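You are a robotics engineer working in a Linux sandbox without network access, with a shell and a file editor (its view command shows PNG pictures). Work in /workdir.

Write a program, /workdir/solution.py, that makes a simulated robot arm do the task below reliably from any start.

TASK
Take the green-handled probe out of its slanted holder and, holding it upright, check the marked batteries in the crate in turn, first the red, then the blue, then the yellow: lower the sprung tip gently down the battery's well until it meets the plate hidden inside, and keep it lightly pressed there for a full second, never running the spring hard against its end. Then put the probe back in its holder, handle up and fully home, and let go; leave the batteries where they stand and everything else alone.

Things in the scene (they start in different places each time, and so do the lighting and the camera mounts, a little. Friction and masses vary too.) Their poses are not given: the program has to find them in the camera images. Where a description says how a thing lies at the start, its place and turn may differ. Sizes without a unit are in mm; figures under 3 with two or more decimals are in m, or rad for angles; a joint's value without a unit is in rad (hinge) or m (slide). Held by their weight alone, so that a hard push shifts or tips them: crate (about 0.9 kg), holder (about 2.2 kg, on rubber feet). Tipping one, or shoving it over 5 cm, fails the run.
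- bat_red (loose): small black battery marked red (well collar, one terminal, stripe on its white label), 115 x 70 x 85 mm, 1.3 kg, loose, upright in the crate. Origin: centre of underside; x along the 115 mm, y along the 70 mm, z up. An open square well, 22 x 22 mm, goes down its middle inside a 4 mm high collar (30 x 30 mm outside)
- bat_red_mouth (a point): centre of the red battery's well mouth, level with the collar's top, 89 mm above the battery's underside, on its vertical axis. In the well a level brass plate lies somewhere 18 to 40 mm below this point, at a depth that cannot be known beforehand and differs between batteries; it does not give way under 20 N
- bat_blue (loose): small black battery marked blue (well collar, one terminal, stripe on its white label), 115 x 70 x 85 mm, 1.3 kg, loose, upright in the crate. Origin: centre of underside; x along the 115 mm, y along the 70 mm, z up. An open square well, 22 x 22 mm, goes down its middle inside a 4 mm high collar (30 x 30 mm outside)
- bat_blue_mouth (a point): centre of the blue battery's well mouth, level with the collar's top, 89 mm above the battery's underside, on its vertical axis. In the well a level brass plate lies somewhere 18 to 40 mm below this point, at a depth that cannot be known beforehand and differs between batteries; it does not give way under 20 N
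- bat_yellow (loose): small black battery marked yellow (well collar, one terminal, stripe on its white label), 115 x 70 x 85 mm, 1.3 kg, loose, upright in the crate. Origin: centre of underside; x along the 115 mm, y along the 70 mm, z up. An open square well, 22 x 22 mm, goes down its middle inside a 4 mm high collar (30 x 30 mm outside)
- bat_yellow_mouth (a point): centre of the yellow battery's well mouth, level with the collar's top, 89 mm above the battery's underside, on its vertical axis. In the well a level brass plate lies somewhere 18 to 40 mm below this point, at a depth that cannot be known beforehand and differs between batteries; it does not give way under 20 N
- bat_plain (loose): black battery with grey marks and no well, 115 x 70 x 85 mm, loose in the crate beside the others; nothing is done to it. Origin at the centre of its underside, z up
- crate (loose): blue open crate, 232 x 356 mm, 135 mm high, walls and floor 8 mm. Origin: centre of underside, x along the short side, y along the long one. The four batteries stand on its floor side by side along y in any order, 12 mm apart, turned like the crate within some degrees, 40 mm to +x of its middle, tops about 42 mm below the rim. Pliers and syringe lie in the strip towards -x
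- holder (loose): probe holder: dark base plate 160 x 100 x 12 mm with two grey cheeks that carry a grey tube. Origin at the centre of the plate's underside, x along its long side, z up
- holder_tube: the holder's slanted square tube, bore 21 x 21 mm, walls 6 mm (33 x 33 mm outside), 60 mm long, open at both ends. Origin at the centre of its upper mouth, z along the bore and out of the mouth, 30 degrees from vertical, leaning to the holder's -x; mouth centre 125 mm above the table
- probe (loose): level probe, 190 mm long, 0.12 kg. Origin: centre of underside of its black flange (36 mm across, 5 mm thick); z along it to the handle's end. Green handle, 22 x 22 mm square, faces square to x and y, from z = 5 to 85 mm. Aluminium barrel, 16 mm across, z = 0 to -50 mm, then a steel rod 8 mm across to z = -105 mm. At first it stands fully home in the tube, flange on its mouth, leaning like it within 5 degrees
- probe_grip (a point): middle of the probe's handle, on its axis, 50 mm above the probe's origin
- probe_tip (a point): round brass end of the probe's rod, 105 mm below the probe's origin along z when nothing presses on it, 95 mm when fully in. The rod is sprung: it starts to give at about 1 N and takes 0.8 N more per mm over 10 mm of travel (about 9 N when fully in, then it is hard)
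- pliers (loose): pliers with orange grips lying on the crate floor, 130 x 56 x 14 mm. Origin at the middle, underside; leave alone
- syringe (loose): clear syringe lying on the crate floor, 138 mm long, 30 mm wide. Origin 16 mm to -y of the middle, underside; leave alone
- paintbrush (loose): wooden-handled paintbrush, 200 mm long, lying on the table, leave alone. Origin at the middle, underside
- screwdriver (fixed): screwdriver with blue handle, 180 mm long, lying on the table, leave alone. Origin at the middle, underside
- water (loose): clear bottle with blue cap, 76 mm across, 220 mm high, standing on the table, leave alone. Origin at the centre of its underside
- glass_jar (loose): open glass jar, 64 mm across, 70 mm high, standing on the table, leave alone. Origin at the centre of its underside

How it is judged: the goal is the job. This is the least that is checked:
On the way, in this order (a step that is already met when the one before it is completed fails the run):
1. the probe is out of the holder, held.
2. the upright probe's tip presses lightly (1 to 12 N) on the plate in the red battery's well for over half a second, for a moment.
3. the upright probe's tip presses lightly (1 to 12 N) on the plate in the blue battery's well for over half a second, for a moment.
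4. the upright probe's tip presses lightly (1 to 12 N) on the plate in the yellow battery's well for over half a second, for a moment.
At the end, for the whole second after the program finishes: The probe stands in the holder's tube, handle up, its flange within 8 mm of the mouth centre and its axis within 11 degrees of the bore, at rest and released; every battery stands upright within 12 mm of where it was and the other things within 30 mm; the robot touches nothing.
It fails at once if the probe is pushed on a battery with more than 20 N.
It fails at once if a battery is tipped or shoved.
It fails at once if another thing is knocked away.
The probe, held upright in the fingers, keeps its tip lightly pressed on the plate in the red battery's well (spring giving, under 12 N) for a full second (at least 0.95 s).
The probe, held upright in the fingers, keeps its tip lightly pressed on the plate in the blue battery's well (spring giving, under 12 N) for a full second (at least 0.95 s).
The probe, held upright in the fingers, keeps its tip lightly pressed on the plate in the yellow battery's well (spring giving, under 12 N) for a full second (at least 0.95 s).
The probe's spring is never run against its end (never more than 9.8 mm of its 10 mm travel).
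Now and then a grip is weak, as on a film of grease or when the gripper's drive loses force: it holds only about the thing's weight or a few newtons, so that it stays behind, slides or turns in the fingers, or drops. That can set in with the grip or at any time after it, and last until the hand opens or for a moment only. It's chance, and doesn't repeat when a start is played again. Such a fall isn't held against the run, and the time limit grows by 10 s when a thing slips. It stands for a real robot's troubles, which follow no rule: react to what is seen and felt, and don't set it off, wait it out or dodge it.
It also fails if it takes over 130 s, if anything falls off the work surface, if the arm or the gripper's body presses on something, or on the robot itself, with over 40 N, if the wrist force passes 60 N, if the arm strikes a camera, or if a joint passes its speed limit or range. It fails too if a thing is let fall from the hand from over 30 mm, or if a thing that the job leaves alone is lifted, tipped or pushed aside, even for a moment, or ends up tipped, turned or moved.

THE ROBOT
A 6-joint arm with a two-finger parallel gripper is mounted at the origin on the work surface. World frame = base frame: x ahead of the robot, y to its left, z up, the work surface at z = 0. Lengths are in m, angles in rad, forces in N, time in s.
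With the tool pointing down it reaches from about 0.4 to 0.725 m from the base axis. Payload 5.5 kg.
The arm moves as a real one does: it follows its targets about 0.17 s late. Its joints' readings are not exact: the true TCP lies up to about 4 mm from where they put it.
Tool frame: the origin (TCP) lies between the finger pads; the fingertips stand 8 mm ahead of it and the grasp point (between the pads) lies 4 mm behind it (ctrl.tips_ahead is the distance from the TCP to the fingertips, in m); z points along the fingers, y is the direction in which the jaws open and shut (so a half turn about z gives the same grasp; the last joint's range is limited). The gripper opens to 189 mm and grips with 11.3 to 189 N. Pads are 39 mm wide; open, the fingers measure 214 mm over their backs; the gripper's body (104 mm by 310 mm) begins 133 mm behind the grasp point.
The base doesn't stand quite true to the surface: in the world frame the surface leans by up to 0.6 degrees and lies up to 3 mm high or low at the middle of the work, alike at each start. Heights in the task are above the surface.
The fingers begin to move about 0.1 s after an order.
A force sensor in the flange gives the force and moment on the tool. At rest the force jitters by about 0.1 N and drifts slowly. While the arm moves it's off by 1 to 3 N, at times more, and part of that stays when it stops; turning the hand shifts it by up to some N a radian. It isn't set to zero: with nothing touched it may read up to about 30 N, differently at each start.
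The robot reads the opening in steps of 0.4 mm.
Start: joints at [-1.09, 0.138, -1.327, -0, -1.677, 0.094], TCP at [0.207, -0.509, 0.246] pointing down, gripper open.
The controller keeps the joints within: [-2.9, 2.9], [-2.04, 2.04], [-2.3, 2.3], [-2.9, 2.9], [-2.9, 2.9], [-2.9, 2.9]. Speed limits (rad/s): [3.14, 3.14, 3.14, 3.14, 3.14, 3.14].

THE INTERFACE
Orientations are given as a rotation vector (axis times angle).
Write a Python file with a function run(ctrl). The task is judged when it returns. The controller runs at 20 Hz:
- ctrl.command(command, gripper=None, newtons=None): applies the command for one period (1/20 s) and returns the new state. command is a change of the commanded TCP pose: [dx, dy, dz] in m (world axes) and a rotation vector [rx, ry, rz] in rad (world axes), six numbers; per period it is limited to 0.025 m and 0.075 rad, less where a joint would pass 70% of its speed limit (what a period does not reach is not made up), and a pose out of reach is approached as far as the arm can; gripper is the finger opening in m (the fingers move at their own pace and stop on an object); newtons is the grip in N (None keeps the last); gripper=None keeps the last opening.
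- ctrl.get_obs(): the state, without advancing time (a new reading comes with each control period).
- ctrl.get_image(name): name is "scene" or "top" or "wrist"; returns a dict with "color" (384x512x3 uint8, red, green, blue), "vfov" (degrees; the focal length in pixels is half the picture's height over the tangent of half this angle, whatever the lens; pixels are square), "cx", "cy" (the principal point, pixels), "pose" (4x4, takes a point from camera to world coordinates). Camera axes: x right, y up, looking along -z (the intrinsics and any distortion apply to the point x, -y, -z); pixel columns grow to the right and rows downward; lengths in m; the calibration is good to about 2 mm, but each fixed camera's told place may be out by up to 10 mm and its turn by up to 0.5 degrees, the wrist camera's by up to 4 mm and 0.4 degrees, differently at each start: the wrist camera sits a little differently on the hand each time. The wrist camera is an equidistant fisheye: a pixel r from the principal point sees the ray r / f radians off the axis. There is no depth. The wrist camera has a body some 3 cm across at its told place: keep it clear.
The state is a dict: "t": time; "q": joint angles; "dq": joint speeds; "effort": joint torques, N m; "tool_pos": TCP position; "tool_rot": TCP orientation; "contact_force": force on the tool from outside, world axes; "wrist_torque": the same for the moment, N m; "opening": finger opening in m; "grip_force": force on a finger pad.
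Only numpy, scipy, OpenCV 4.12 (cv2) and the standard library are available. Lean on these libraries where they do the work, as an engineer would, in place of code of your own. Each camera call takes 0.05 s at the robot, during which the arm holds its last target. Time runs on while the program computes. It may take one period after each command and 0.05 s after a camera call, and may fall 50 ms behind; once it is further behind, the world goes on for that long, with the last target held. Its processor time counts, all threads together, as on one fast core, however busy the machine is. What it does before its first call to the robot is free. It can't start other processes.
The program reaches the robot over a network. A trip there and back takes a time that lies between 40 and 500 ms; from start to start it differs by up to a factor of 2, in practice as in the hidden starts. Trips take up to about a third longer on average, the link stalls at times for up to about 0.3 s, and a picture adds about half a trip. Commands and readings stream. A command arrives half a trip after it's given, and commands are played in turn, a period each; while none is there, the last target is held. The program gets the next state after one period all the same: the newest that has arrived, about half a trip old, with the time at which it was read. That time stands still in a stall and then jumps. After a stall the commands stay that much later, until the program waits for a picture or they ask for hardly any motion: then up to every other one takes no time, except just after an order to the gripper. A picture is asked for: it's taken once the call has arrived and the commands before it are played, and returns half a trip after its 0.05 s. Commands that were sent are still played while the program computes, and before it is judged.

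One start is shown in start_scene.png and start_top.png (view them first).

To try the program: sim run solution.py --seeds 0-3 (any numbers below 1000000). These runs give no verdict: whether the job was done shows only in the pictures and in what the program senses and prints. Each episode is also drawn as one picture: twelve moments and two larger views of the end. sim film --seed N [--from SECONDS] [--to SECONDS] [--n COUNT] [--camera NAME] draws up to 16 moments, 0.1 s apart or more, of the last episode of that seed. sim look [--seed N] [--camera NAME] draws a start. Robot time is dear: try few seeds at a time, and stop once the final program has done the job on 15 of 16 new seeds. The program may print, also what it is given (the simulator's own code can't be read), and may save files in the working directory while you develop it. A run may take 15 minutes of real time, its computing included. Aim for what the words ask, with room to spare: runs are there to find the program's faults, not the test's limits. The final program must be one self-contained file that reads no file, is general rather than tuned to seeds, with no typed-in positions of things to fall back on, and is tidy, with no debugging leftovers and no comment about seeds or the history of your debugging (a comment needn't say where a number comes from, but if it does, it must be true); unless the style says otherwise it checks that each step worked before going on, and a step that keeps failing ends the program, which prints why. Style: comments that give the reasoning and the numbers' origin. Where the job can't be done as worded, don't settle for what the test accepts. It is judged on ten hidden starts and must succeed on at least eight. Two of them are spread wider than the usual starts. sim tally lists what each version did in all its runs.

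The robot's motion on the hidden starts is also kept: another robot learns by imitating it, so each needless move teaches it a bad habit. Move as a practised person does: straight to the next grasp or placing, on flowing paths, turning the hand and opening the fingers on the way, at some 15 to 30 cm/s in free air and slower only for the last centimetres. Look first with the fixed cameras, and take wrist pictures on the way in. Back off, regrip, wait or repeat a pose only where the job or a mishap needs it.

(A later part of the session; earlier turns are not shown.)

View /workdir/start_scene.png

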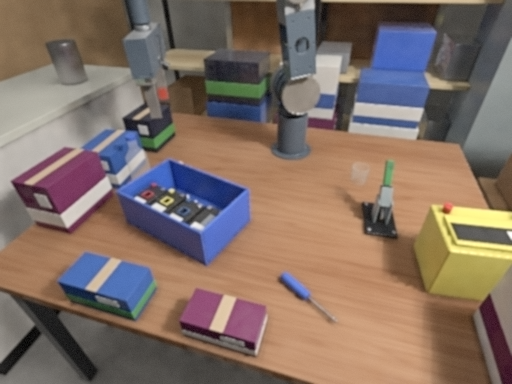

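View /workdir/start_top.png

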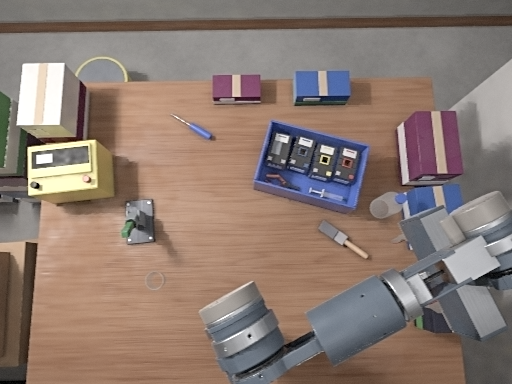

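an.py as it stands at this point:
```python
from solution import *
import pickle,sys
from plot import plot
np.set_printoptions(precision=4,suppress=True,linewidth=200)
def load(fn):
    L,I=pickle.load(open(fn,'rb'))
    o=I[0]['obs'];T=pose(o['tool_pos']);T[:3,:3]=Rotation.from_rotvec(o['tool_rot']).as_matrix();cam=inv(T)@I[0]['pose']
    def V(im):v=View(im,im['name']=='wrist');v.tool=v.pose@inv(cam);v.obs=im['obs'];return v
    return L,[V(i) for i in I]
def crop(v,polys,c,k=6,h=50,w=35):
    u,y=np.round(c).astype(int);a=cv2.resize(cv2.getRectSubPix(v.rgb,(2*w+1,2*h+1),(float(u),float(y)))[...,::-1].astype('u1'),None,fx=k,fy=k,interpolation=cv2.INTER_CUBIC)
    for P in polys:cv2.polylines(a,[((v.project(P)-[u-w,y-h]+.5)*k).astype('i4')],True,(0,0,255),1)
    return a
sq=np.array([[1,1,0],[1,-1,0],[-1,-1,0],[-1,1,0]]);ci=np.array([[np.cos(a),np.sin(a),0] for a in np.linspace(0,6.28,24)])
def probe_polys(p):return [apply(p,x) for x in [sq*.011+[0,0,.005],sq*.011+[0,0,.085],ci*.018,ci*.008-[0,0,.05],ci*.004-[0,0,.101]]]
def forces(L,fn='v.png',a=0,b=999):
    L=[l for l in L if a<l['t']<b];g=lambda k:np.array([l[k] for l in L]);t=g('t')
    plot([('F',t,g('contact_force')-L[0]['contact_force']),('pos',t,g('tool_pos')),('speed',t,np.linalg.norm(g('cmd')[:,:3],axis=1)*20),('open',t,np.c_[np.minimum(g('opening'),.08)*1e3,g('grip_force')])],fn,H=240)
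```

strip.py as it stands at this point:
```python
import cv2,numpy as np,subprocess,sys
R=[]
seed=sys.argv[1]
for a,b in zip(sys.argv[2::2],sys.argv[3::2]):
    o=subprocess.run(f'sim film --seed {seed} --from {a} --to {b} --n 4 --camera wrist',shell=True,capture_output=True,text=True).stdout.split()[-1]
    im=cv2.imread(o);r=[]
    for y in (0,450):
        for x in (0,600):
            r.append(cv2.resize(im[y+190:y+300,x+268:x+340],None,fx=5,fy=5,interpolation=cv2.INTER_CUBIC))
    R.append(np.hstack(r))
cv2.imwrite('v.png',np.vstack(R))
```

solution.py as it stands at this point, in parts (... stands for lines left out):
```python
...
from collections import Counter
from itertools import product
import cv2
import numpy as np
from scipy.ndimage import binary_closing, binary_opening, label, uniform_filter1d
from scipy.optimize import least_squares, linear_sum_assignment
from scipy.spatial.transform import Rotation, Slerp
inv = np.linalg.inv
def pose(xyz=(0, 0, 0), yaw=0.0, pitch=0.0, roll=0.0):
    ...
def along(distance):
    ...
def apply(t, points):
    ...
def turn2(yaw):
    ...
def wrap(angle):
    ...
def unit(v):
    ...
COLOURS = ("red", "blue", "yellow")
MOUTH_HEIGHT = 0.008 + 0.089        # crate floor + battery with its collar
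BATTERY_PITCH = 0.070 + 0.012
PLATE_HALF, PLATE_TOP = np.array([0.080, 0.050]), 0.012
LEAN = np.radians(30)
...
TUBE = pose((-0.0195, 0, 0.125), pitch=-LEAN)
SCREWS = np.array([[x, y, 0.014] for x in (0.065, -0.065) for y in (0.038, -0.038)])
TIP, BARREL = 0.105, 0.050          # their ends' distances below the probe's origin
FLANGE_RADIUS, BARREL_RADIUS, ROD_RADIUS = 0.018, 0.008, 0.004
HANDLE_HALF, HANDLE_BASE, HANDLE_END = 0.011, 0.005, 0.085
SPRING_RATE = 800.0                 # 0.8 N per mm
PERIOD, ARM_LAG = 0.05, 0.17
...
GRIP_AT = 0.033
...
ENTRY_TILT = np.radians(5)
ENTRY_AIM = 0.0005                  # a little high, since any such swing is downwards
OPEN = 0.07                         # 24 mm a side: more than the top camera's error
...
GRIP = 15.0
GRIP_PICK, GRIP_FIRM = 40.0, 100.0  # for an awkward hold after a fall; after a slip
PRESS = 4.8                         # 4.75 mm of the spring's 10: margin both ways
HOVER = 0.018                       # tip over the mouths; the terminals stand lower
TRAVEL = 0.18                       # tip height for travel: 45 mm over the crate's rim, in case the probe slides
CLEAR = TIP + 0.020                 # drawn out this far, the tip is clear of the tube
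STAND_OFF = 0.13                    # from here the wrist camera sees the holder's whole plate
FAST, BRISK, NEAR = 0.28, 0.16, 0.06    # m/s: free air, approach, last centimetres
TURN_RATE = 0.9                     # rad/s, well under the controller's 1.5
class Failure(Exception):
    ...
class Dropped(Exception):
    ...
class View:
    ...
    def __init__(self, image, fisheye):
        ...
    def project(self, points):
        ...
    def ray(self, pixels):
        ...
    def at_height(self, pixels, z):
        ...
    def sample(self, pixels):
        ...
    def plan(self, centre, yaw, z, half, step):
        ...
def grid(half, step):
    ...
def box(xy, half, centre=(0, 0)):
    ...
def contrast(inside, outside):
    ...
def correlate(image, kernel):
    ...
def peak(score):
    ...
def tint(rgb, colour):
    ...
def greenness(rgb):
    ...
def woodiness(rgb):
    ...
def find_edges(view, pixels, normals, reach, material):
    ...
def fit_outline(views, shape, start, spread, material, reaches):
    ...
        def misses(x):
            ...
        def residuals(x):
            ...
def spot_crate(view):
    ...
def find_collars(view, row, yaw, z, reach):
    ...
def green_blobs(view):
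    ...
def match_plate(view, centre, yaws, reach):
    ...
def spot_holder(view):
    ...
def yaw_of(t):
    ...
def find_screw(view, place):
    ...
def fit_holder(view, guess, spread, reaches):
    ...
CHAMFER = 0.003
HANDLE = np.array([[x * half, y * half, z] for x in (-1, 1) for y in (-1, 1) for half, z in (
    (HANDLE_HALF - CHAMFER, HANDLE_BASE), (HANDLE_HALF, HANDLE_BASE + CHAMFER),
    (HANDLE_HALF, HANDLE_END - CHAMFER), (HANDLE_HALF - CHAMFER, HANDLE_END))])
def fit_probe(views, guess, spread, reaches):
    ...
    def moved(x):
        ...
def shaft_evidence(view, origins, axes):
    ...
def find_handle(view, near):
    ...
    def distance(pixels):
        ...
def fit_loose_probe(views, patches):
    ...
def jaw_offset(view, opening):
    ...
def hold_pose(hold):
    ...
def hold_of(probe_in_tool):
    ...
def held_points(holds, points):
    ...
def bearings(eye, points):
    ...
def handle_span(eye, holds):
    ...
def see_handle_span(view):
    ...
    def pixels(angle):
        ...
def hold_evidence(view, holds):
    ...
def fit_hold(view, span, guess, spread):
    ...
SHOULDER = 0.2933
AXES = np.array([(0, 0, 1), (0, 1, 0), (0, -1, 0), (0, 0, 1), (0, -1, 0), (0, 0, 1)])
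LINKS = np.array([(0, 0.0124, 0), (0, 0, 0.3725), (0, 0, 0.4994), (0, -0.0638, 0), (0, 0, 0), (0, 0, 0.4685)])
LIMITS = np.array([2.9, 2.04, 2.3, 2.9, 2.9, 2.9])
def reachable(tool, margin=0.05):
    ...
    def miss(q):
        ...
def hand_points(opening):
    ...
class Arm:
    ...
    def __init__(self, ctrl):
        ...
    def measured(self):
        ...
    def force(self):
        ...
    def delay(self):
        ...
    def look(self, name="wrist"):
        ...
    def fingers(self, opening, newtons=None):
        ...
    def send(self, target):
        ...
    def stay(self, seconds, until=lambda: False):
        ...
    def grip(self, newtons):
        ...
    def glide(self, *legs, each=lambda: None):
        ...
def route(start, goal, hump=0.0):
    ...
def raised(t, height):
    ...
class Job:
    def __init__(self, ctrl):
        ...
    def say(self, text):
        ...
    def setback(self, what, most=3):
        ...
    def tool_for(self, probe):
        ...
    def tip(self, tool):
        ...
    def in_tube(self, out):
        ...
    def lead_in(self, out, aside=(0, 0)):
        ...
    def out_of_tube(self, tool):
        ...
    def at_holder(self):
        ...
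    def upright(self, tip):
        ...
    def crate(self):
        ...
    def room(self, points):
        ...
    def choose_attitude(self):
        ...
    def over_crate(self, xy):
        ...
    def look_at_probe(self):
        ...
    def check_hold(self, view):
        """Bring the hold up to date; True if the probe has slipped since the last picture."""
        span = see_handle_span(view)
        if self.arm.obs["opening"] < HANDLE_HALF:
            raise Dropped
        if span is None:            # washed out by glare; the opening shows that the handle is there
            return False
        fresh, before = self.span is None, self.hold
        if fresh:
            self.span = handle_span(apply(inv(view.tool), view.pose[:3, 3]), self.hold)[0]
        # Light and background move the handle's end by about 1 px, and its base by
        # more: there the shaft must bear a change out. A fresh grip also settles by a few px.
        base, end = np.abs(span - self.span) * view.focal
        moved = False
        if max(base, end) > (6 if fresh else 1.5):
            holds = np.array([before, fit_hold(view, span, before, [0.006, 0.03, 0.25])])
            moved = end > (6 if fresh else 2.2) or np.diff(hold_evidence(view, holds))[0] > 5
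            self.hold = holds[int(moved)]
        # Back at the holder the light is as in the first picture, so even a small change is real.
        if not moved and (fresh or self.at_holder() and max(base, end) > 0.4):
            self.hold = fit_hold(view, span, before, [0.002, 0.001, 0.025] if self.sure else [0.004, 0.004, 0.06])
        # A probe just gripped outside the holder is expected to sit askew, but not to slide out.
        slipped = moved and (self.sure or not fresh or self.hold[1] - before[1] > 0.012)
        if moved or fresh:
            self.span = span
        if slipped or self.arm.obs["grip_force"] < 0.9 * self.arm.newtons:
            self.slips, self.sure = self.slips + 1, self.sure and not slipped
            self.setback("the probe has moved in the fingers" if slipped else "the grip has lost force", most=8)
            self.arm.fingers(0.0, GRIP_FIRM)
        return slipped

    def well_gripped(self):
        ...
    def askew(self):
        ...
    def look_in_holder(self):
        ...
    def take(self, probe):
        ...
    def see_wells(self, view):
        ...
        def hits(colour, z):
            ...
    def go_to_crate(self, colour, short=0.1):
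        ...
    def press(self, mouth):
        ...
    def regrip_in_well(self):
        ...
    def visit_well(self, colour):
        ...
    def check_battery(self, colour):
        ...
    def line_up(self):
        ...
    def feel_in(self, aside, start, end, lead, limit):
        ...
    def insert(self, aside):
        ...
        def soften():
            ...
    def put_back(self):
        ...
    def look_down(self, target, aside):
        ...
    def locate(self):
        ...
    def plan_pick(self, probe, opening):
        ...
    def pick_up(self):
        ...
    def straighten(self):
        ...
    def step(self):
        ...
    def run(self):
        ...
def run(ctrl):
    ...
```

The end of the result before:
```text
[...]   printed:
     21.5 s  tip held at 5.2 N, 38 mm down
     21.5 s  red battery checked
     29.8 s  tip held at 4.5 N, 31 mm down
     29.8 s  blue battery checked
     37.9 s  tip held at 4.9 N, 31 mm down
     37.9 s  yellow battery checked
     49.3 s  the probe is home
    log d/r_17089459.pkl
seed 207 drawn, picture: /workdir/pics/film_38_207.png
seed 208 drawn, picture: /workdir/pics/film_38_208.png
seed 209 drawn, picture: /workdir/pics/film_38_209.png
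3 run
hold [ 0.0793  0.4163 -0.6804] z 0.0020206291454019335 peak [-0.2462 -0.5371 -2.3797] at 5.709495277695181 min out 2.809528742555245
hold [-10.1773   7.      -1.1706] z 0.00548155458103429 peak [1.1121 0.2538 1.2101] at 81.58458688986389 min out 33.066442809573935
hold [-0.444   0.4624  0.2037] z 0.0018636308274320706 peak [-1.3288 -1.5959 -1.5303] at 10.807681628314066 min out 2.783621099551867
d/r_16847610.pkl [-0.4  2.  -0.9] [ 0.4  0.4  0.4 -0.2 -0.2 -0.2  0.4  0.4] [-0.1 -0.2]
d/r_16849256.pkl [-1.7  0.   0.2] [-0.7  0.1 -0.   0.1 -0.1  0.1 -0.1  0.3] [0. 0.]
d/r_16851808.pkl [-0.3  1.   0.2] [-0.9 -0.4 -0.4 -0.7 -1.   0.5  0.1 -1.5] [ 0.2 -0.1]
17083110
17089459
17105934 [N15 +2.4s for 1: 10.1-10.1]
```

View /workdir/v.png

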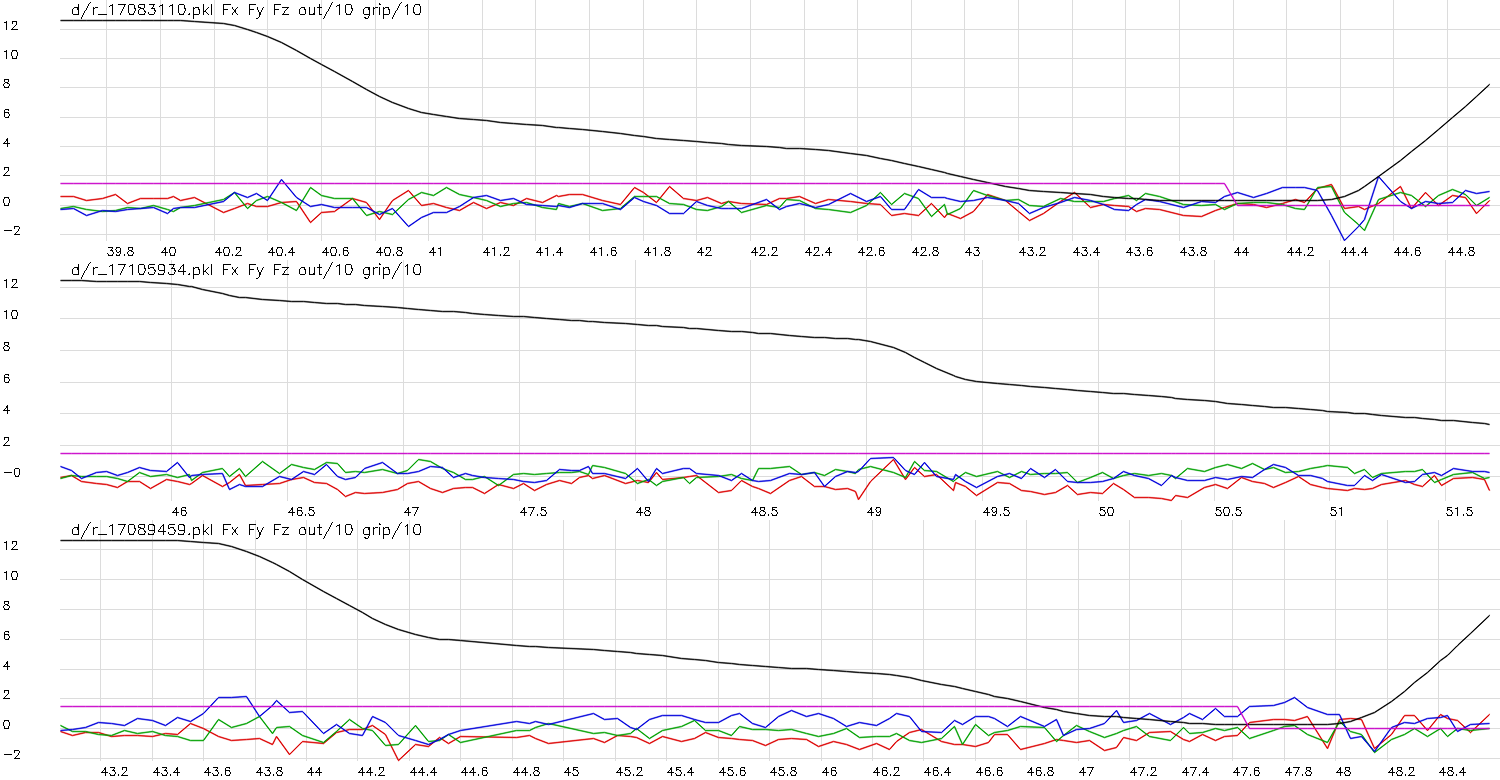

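```bash
cd /workdir && python3 - $(grep -o 'd/r_.*pkl' o207) <<'E'
import sys;sys.path.insert(0,'/workdir')
from an import *
for fn in sys.argv[1:]:
    L,W=load(fn);P=[v for v in W if v.fisheye and .018<v.obs['opening']<.03];s=see_handle_span(P[0])
    print(fn,*[((see_handle_span(v)-s)*v.focal).round(1) for v in P[1:]],[round(v.obs['grip_force'],1) for v in P])
E
cat f1.py; sim run f1.py --seeds 210 | tee o210
```

```text
d/r_17083110.pkl [-0.3  0.4] [-0.4  0.6] [-0.3  0.5] [-0.3  0.5] [-0.3  0.4] [-0.3  0.6] [-0.4  0.5] [-0.  -0.6] [15.0, 15.0, 15.0, 15.0, 15.0, 15.0, 15.0, 15.0, 15.0]
d/r_17105934.pkl [ 2.1 -1.9] [ 2.1 -0.6] [7.1 7.9] [7.1 7.8] [7.  7.9] [7.  7.8] [7.  7.8] [7.1 7.1] [15.0, 15.0, 100.0, 14.9, 14.9, 14.9, 14.9, 14.9, 14.9]
d/r_17089459.pkl [ 0.  -0.7] [0.  0.1] [ 0.1 -0.1] [0.  0.2] [ 0. -0.] [ 0.1 -0.1] [ 0.1 -0.3] [0.  0.2] [15.0, 15.0, 15.0, 15.0, 15.0, 15.0, 15.0, 15.0, 15.0]
import sys;sys.path.insert(0,'/workdir')
import dev
run=dev.faulty(3,14,8)
seed 210: ran (81.46 s, 0.58 s of it while the program computed)
  peaks (forces smoothed over 0.04 s; joint_speed as a share of its limit): {'wrist_N': 33.31, 'joint_speed': 0.46}
  printed:
    FAULT at 10.8583
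     11.9 s  the probe is not in the fingers
     11.9 s  the probe is not in the holder
     23.1 s  the probe is askew in the fingers
     40.5 s  tip held at 4.5 N, 32 mm down
     40.5 s  red battery checked
     50.2 s  tip held at 5.0 N, 25 mm down
     50.2 s  blue battery checked
     59.9 s  tip held at 5.6 N, 23 mm down
     59.9 s  yellow battery checked
     79.9 s  the probe is home
    log d/r_17254002.pkl
seed 210 drawn, picture: /workdir/pics/film_39_210.png
1 run
```

```bash
cd /workdir && python3 - <<'E'
s=open('solution.py').read()
a='''        # Back at the holder the light is as in the first picture, so even a small change is real.
        if not moved and (fresh or self.at_holder() and max(base, end) > 0.4):
'''
b='''        # Before the tube a millimetre counts, so there a small shift of both ends is followed too.
        if not moved and (fresh or self.at_holder() and min(base, end) > 0.4):
'''
assert a in s
open('solution.py','w').write(s.replace(a,b))
E
md5sum solution.py; sim run solution.py --seeds 300-303
```

```text
d0f7dfd7ef2e55c810c65f7a503eeb52  solution.py
seed 300: ran (41.29 s, 0.3 s of it while the program computed)
  peaks (forces smoothed over 0.04 s; joint_speed as a share of its limit): {'wrist_N': 6.2, 'joint_speed': 0.42}
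  printed:
     16.9 s  tip held at 5.6 N, 31 mm down
     16.9 s  red battery checked
     23.6 s  tip held at 5.0 N, 29 mm down
     23.6 s  blue battery checked
     29.8 s  tip held at 5.2 N, 25 mm down
     29.8 s  yellow battery checked
     39.9 s  the probe is home
seed 301: ran (41.39 s, 0.96 s of it while the program computed)
  peaks (forces smoothed over 0.04 s; joint_speed as a share of its limit): {'wrist_N': 33.98, 'joint_speed': 0.53}
  printed:
      9.9 s  the probe has moved in the fingers
      9.9 s  the probe must be taken anew
     11.0 s  the probe has moved in the fingers
     12.1 s  the probe has moved in the fingers
     20.6 s  the probe caught on the tube's mouth
     30.0 s  the probe caught on the tube's mouth
     31.8 s  the probe has moved in the fingers
     31.8 s  the grip must be renewed in a well
     35.3 s  the red collar is not seen
     37.5 s  the red collar is not seen
     39.9 s  the red collar is not seen
    Stopped: the red collar is not seen, 3 times
seed 302: ran (45.96 s, 0.33 s of it while the program computed)
  peaks (forces smoothed over 0.04 s; joint_speed as a share of its limit): {'wrist_N': 5.97, 'joint_speed': 0.51}
  printed:
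     18.3 s  tip held at 5.0 N, 40 mm down
     18.3 s  red battery checked
     26.4 s  tip held at 4.9 N, 34 mm down
     26.4 s  blue battery checked
     33.5 s  tip held at 5.8 N, 28 mm down
     33.5 s  yellow battery checked
     44.5 s  the probe is home
seed 303: ran (42.93 s, 0.42 s of it while the program computed)
  peaks (forces smoothed over 0.04 s; joint_speed as a share of its limit): {'wrist_N': 5.58, 'joint_speed': 0.36}
  printed:
     17.4 s  tip held at 4.7 N, 27 mm down
     17.4 s  red battery checked
     23.1 s  tip held at 6.1 N, 20 mm down
     23.1 s  blue battery checked
     30.6 s  tip held at 5.0 N, 35 mm down
     30.6 s  yellow battery checked
     41.5 s  the probe is home
seed 300 drawn, picture: /workdir/pics/film_43_300.png
seed 301 drawn, picture: /workdir/pics/film_43_301.png
seed 302 drawn, picture: /workdir/pics/film_43_302.png
seed 303 drawn, picture: /workdir/pics/film_43_303.png
4 run
```

```bash
cd /workdir && python3 strip.py 301 8.0 9.8 10.3 12.4; cp v.png v1.png; python3 strip.py 301 13.5 20.4 22 31.8; cp v.png v2.png
```

View /workdir/pics/film_43_301.png

View /workdir/v1.png

View /workdir/v2.png

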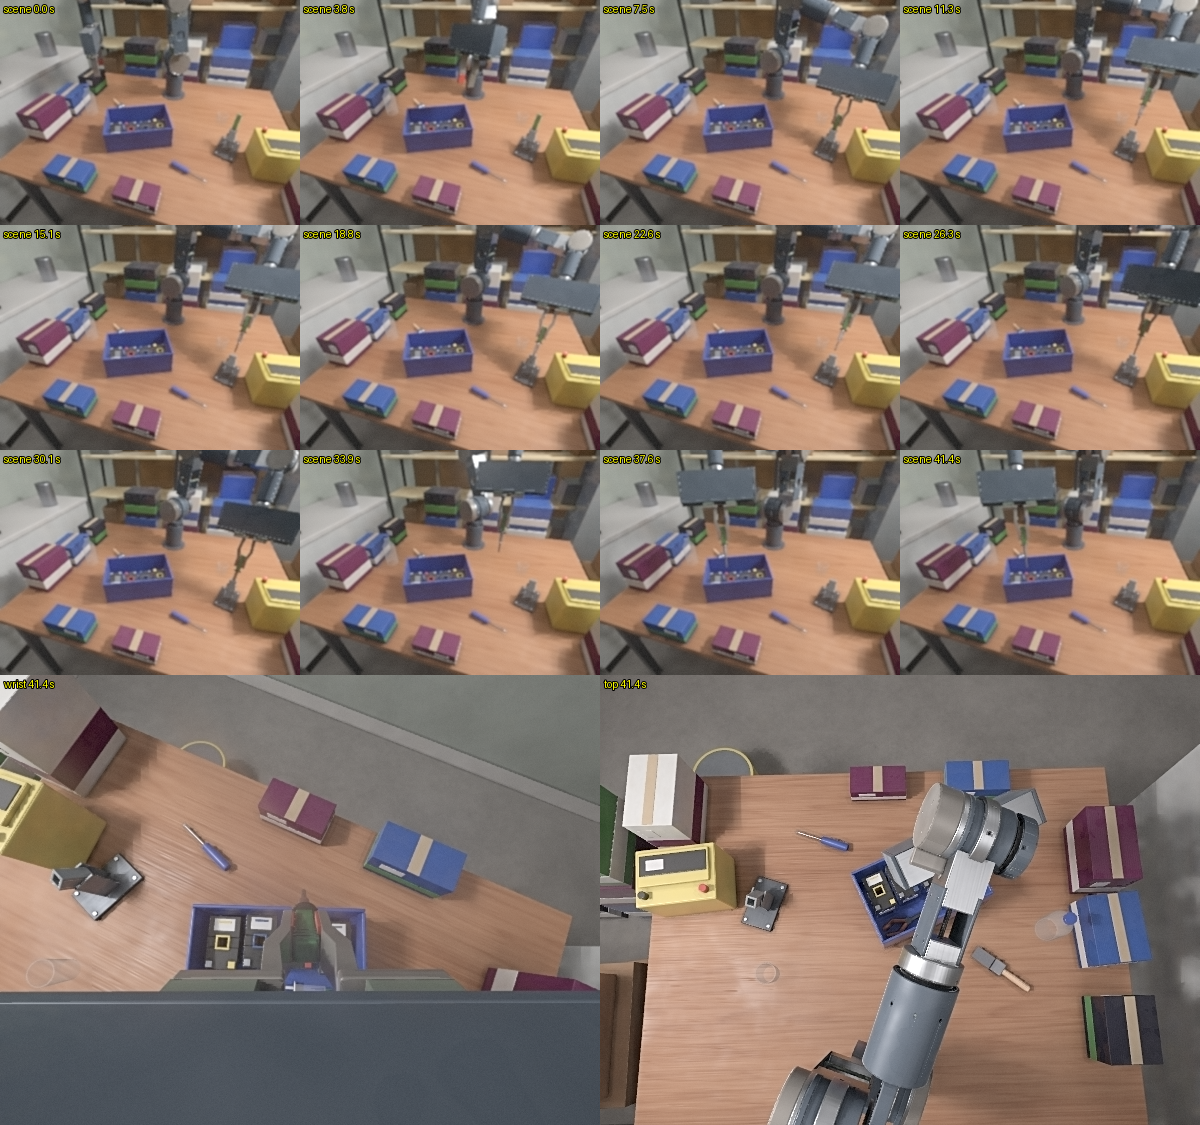

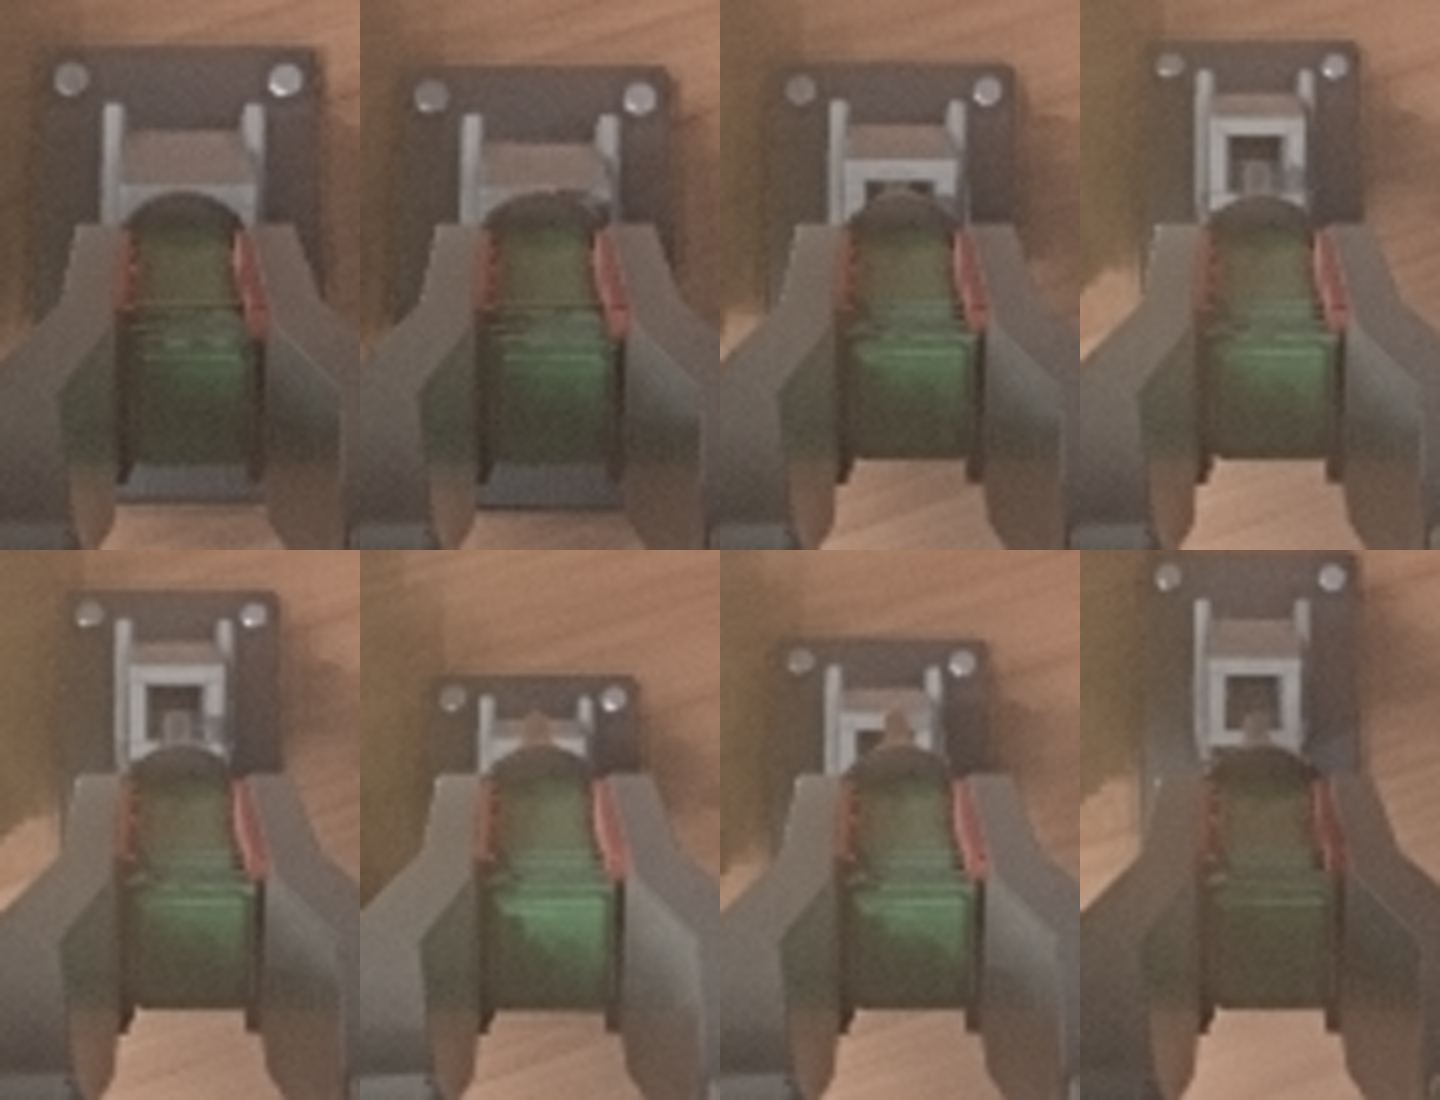

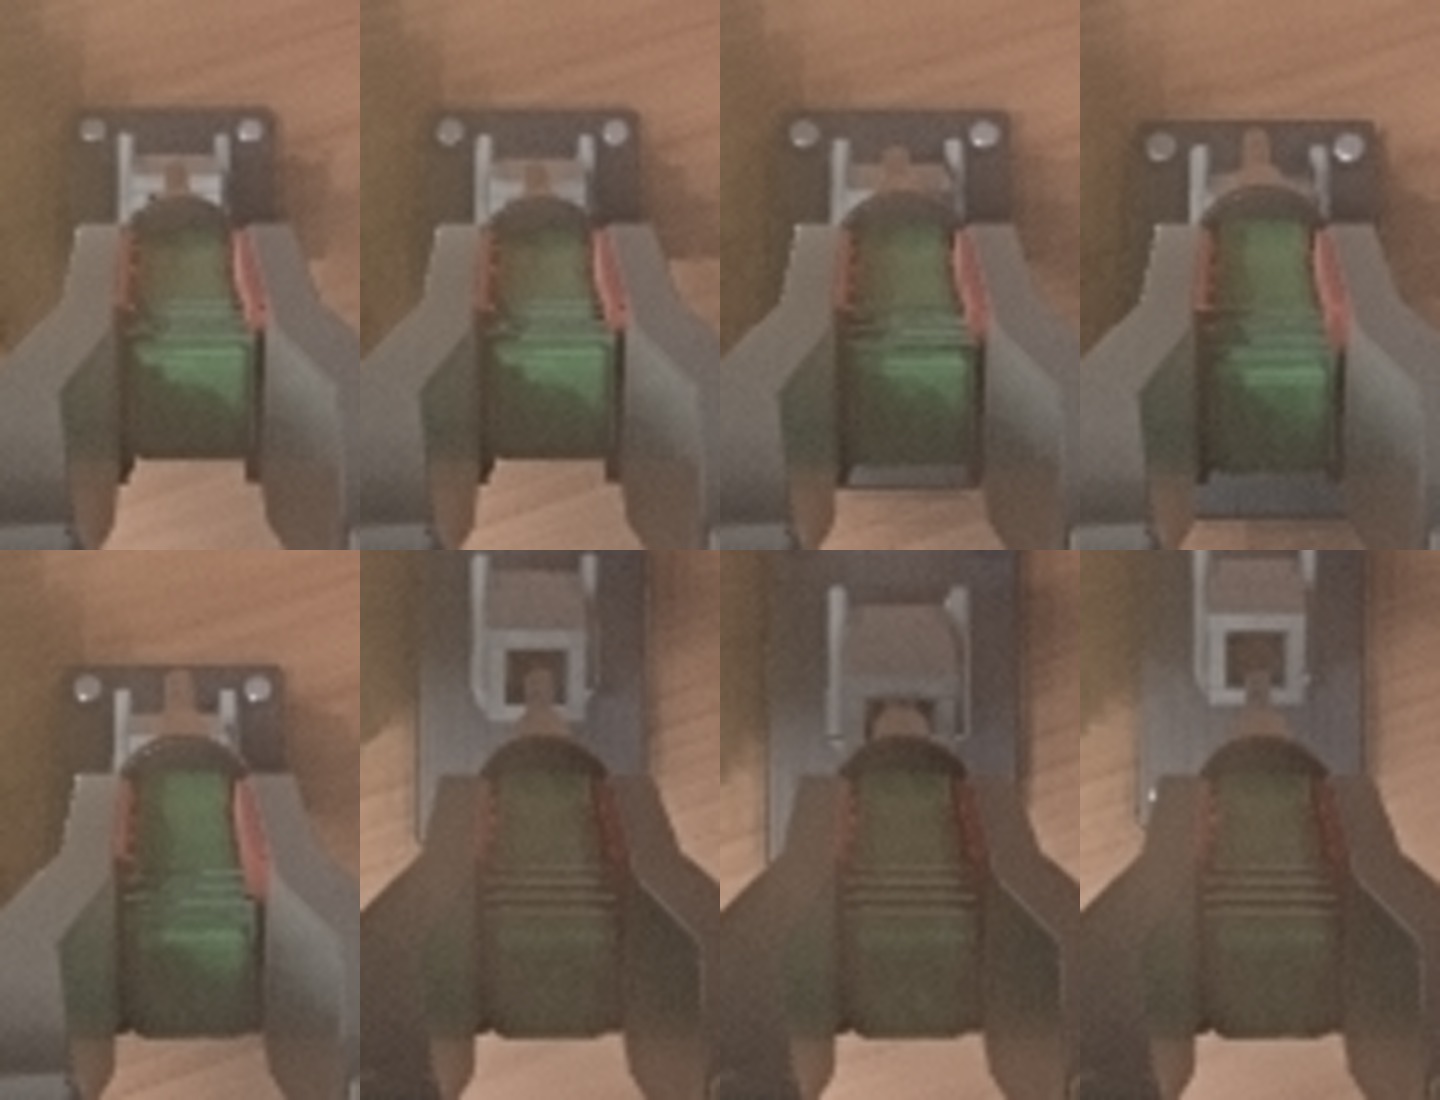

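```bash
cd /workdir && sim run dev.py --seeds 301 | tee o301; python3 - <<'E'
import sys;sys.path.insert(0,'/workdir')
from an import *
import glob,os
for fn in sorted(glob.glob('d/r_*.pkl'),key=os.path.getmtime):
    L,W=load(fn);v=[v for v in W if v.fisheye][1:3]+[W[1]]
    print(fn[4:12],*[np.percentile(cv2.blur(x.rgb,(3,3)).reshape(-1,3),.2,axis=0).round() for x in v],v[0].rgb.mean((0,1)).round())
L,W=load(fn);W=[v for v in W if v.fisheye][1:5]
cv2.imwrite('v.png',np.vstack([np.hstack([v.rgb[...,::-1] for v in W[i:i+2]]) for i in (0,2)]))
E
```

View /workdir/v.png

```text
seed 301: ran (112.62 s, 1.28 s of it while the program computed)
  peaks (forces smoothed over 0.04 s; joint_speed as a share of its limit): {'wrist_N': 32.33, 'joint_speed': 0.54}
  printed:
      9.7 s  the probe has moved in the fingers
      9.7 s  the probe must be taken anew
     10.9 s  the probe has moved in the fingers
     12.1 s  the probe has moved in the fingers
     13.2 s  the probe has moved in the fingers
     13.2 s  the grip must be renewed in a well
     16.3 s  the probe has moved in the fingers
     19.0 s  tip held at 2.9 N, -25 mm down
     19.0 s  the tip did not reach the red battery's plate
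     20.1 s  the probe is askew in the fingers
     28.2 s  the probe has moved in the fingers
     28.2 s  the probe is askew in the fingers
     33.2 s  the probe is askew in the fingers
     43.0 s  the probe has moved in the fingers
     55.2 s  tip held at 5.5 N, 69 mm down
     55.2 s  red battery checked
     56.7 s  the probe is not in the fingers
     56.7 s  the probe is not in the holder
     82.9 s  tip held at 4.7 N, 35 mm down
     82.9 s  blue battery checked
     93.6 s  tip held at 5.5 N, 43 mm down
     93.6 s  yellow battery checked
    111.1 s  the probe is home
    log d/r_17525154.pkl
seed 301 drawn, picture: /workdir/pics/film_44_301.png
1 run
14181541 [19. 21. 23.] [18. 21. 23.] [33. 36. 41.] [126. 110. 101.]
14189348 [18. 21. 23.] [17. 19. 22.] [23. 25. 20.] [119. 103.  96.]
14644618 [20. 22. 25.] [18. 21. 23.] [31. 27. 34.] [124. 112. 105.]
14648720 [11. 16. 19.] [10. 15. 19.] [24. 24. 28.] [127. 113. 105.]
14674857 [30. 29. 33.] [29. 28. 31.] [25. 28. 31.] [123. 110. 104.]
14750958 [20. 17. 23.] [17. 17. 19.] [31. 30. 33.] [118. 101.  89.]
14803604 [20. 18. 23.] [18. 17. 19.] [31. 30. 33.] [118. 101.  89.]
14937545 [13. 19. 20.] [14. 19. 19.] [48. 39. 40.] [118. 103.  95.]
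15035357 [ 9. 14. 17.] [ 9. 14. 16.] [31. 29. 33.] [124. 112. 106.]
15115923 [11. 14. 15.] [11. 12. 11.] [27. 23. 22.] [118. 102.  95.]
15336519 [25. 24. 28.] [23. 23. 27.] [27. 29. 29.] [128. 115. 106.]
15371230 [24. 21. 24.] [20. 20. 18.] [35. 33. 29.] [116. 103.  94.]
15605727 [20. 18. 23.] [17. 17. 19.] [31. 30. 33.] [118. 101.  89.]
15699015 [28. 31. 33.] [27. 30. 30.] [62. 54. 44.] [119. 103.  92.]
15700951 [26. 30. 31.] [25. 29. 30.] [29. 29. 34.] [123. 110. 103.]
15704037 [22. 17. 25.] [21. 17. 23.] [45. 36. 36.] [118. 103.  92.]
15713328 [28. 23. 23.] [23. 23. 20.] [29. 26. 27.] [120. 107.  98.]
15757038 [42. 30. 31.] [43. 31. 31.] [27. 28. 31.] [118. 105.  97.]
15769623 [22. 19. 18.] [18. 17. 17.] [20. 20. 22.] [113.  99.  87.]
15951469 [28. 23. 22.] [26. 22. 21.] [29. 26. 27.] [120. 107.  98.]
16042538 [21. 18. 18.] [19. 17. 17.] [20. 20. 22.] [113.  99.  87.]
16105046 [11. 15. 18.] [12. 12. 16.] [37. 26. 30.] [120. 105.  96.]
16455437 [11. 16. 20.] [10. 15. 17.] [30. 29. 31.] [126. 112. 104.]
16516913 [13. 17. 19.] [12. 16. 17.] [29. 25. 30.] [118. 105.  96.]
16847610 [27. 21. 24.] [22. 20. 20.] [29. 26. 31.] [116.  98.  89.]
16849256 [12. 15. 20.] [14. 16. 20.] [45. 43. 39.] [117. 106. 101.]
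16851808 [20. 20. 22.] [20. 21. 21.] [21. 24. 31.] [120. 107. 102.]
17083110 [13. 16. 17.] [14. 18. 18.] [34. 30. 35.] [116. 101.  92.]
17089459 [13. 15. 18.] [13. 13. 14.] [45. 41. 42.] [123. 111. 101.]
17105934 [22. 26. 31.] [24. 27. 28.] [28. 25. 32.] [117. 103.  92.]
17254002 [22. 20. 23.] [18. 19. 17.] [31. 27. 29.] [120. 108.  98.]
17525154 [42. 34. 34.] [42. 35. 35.] [25. 24. 23.] [122. 106.  96.]
[ WARN:0@2.032] global loadsave.cpp:1063 imwrite_ Unsupported depth image for selected encoder is fallbacked to CV_8U.
```

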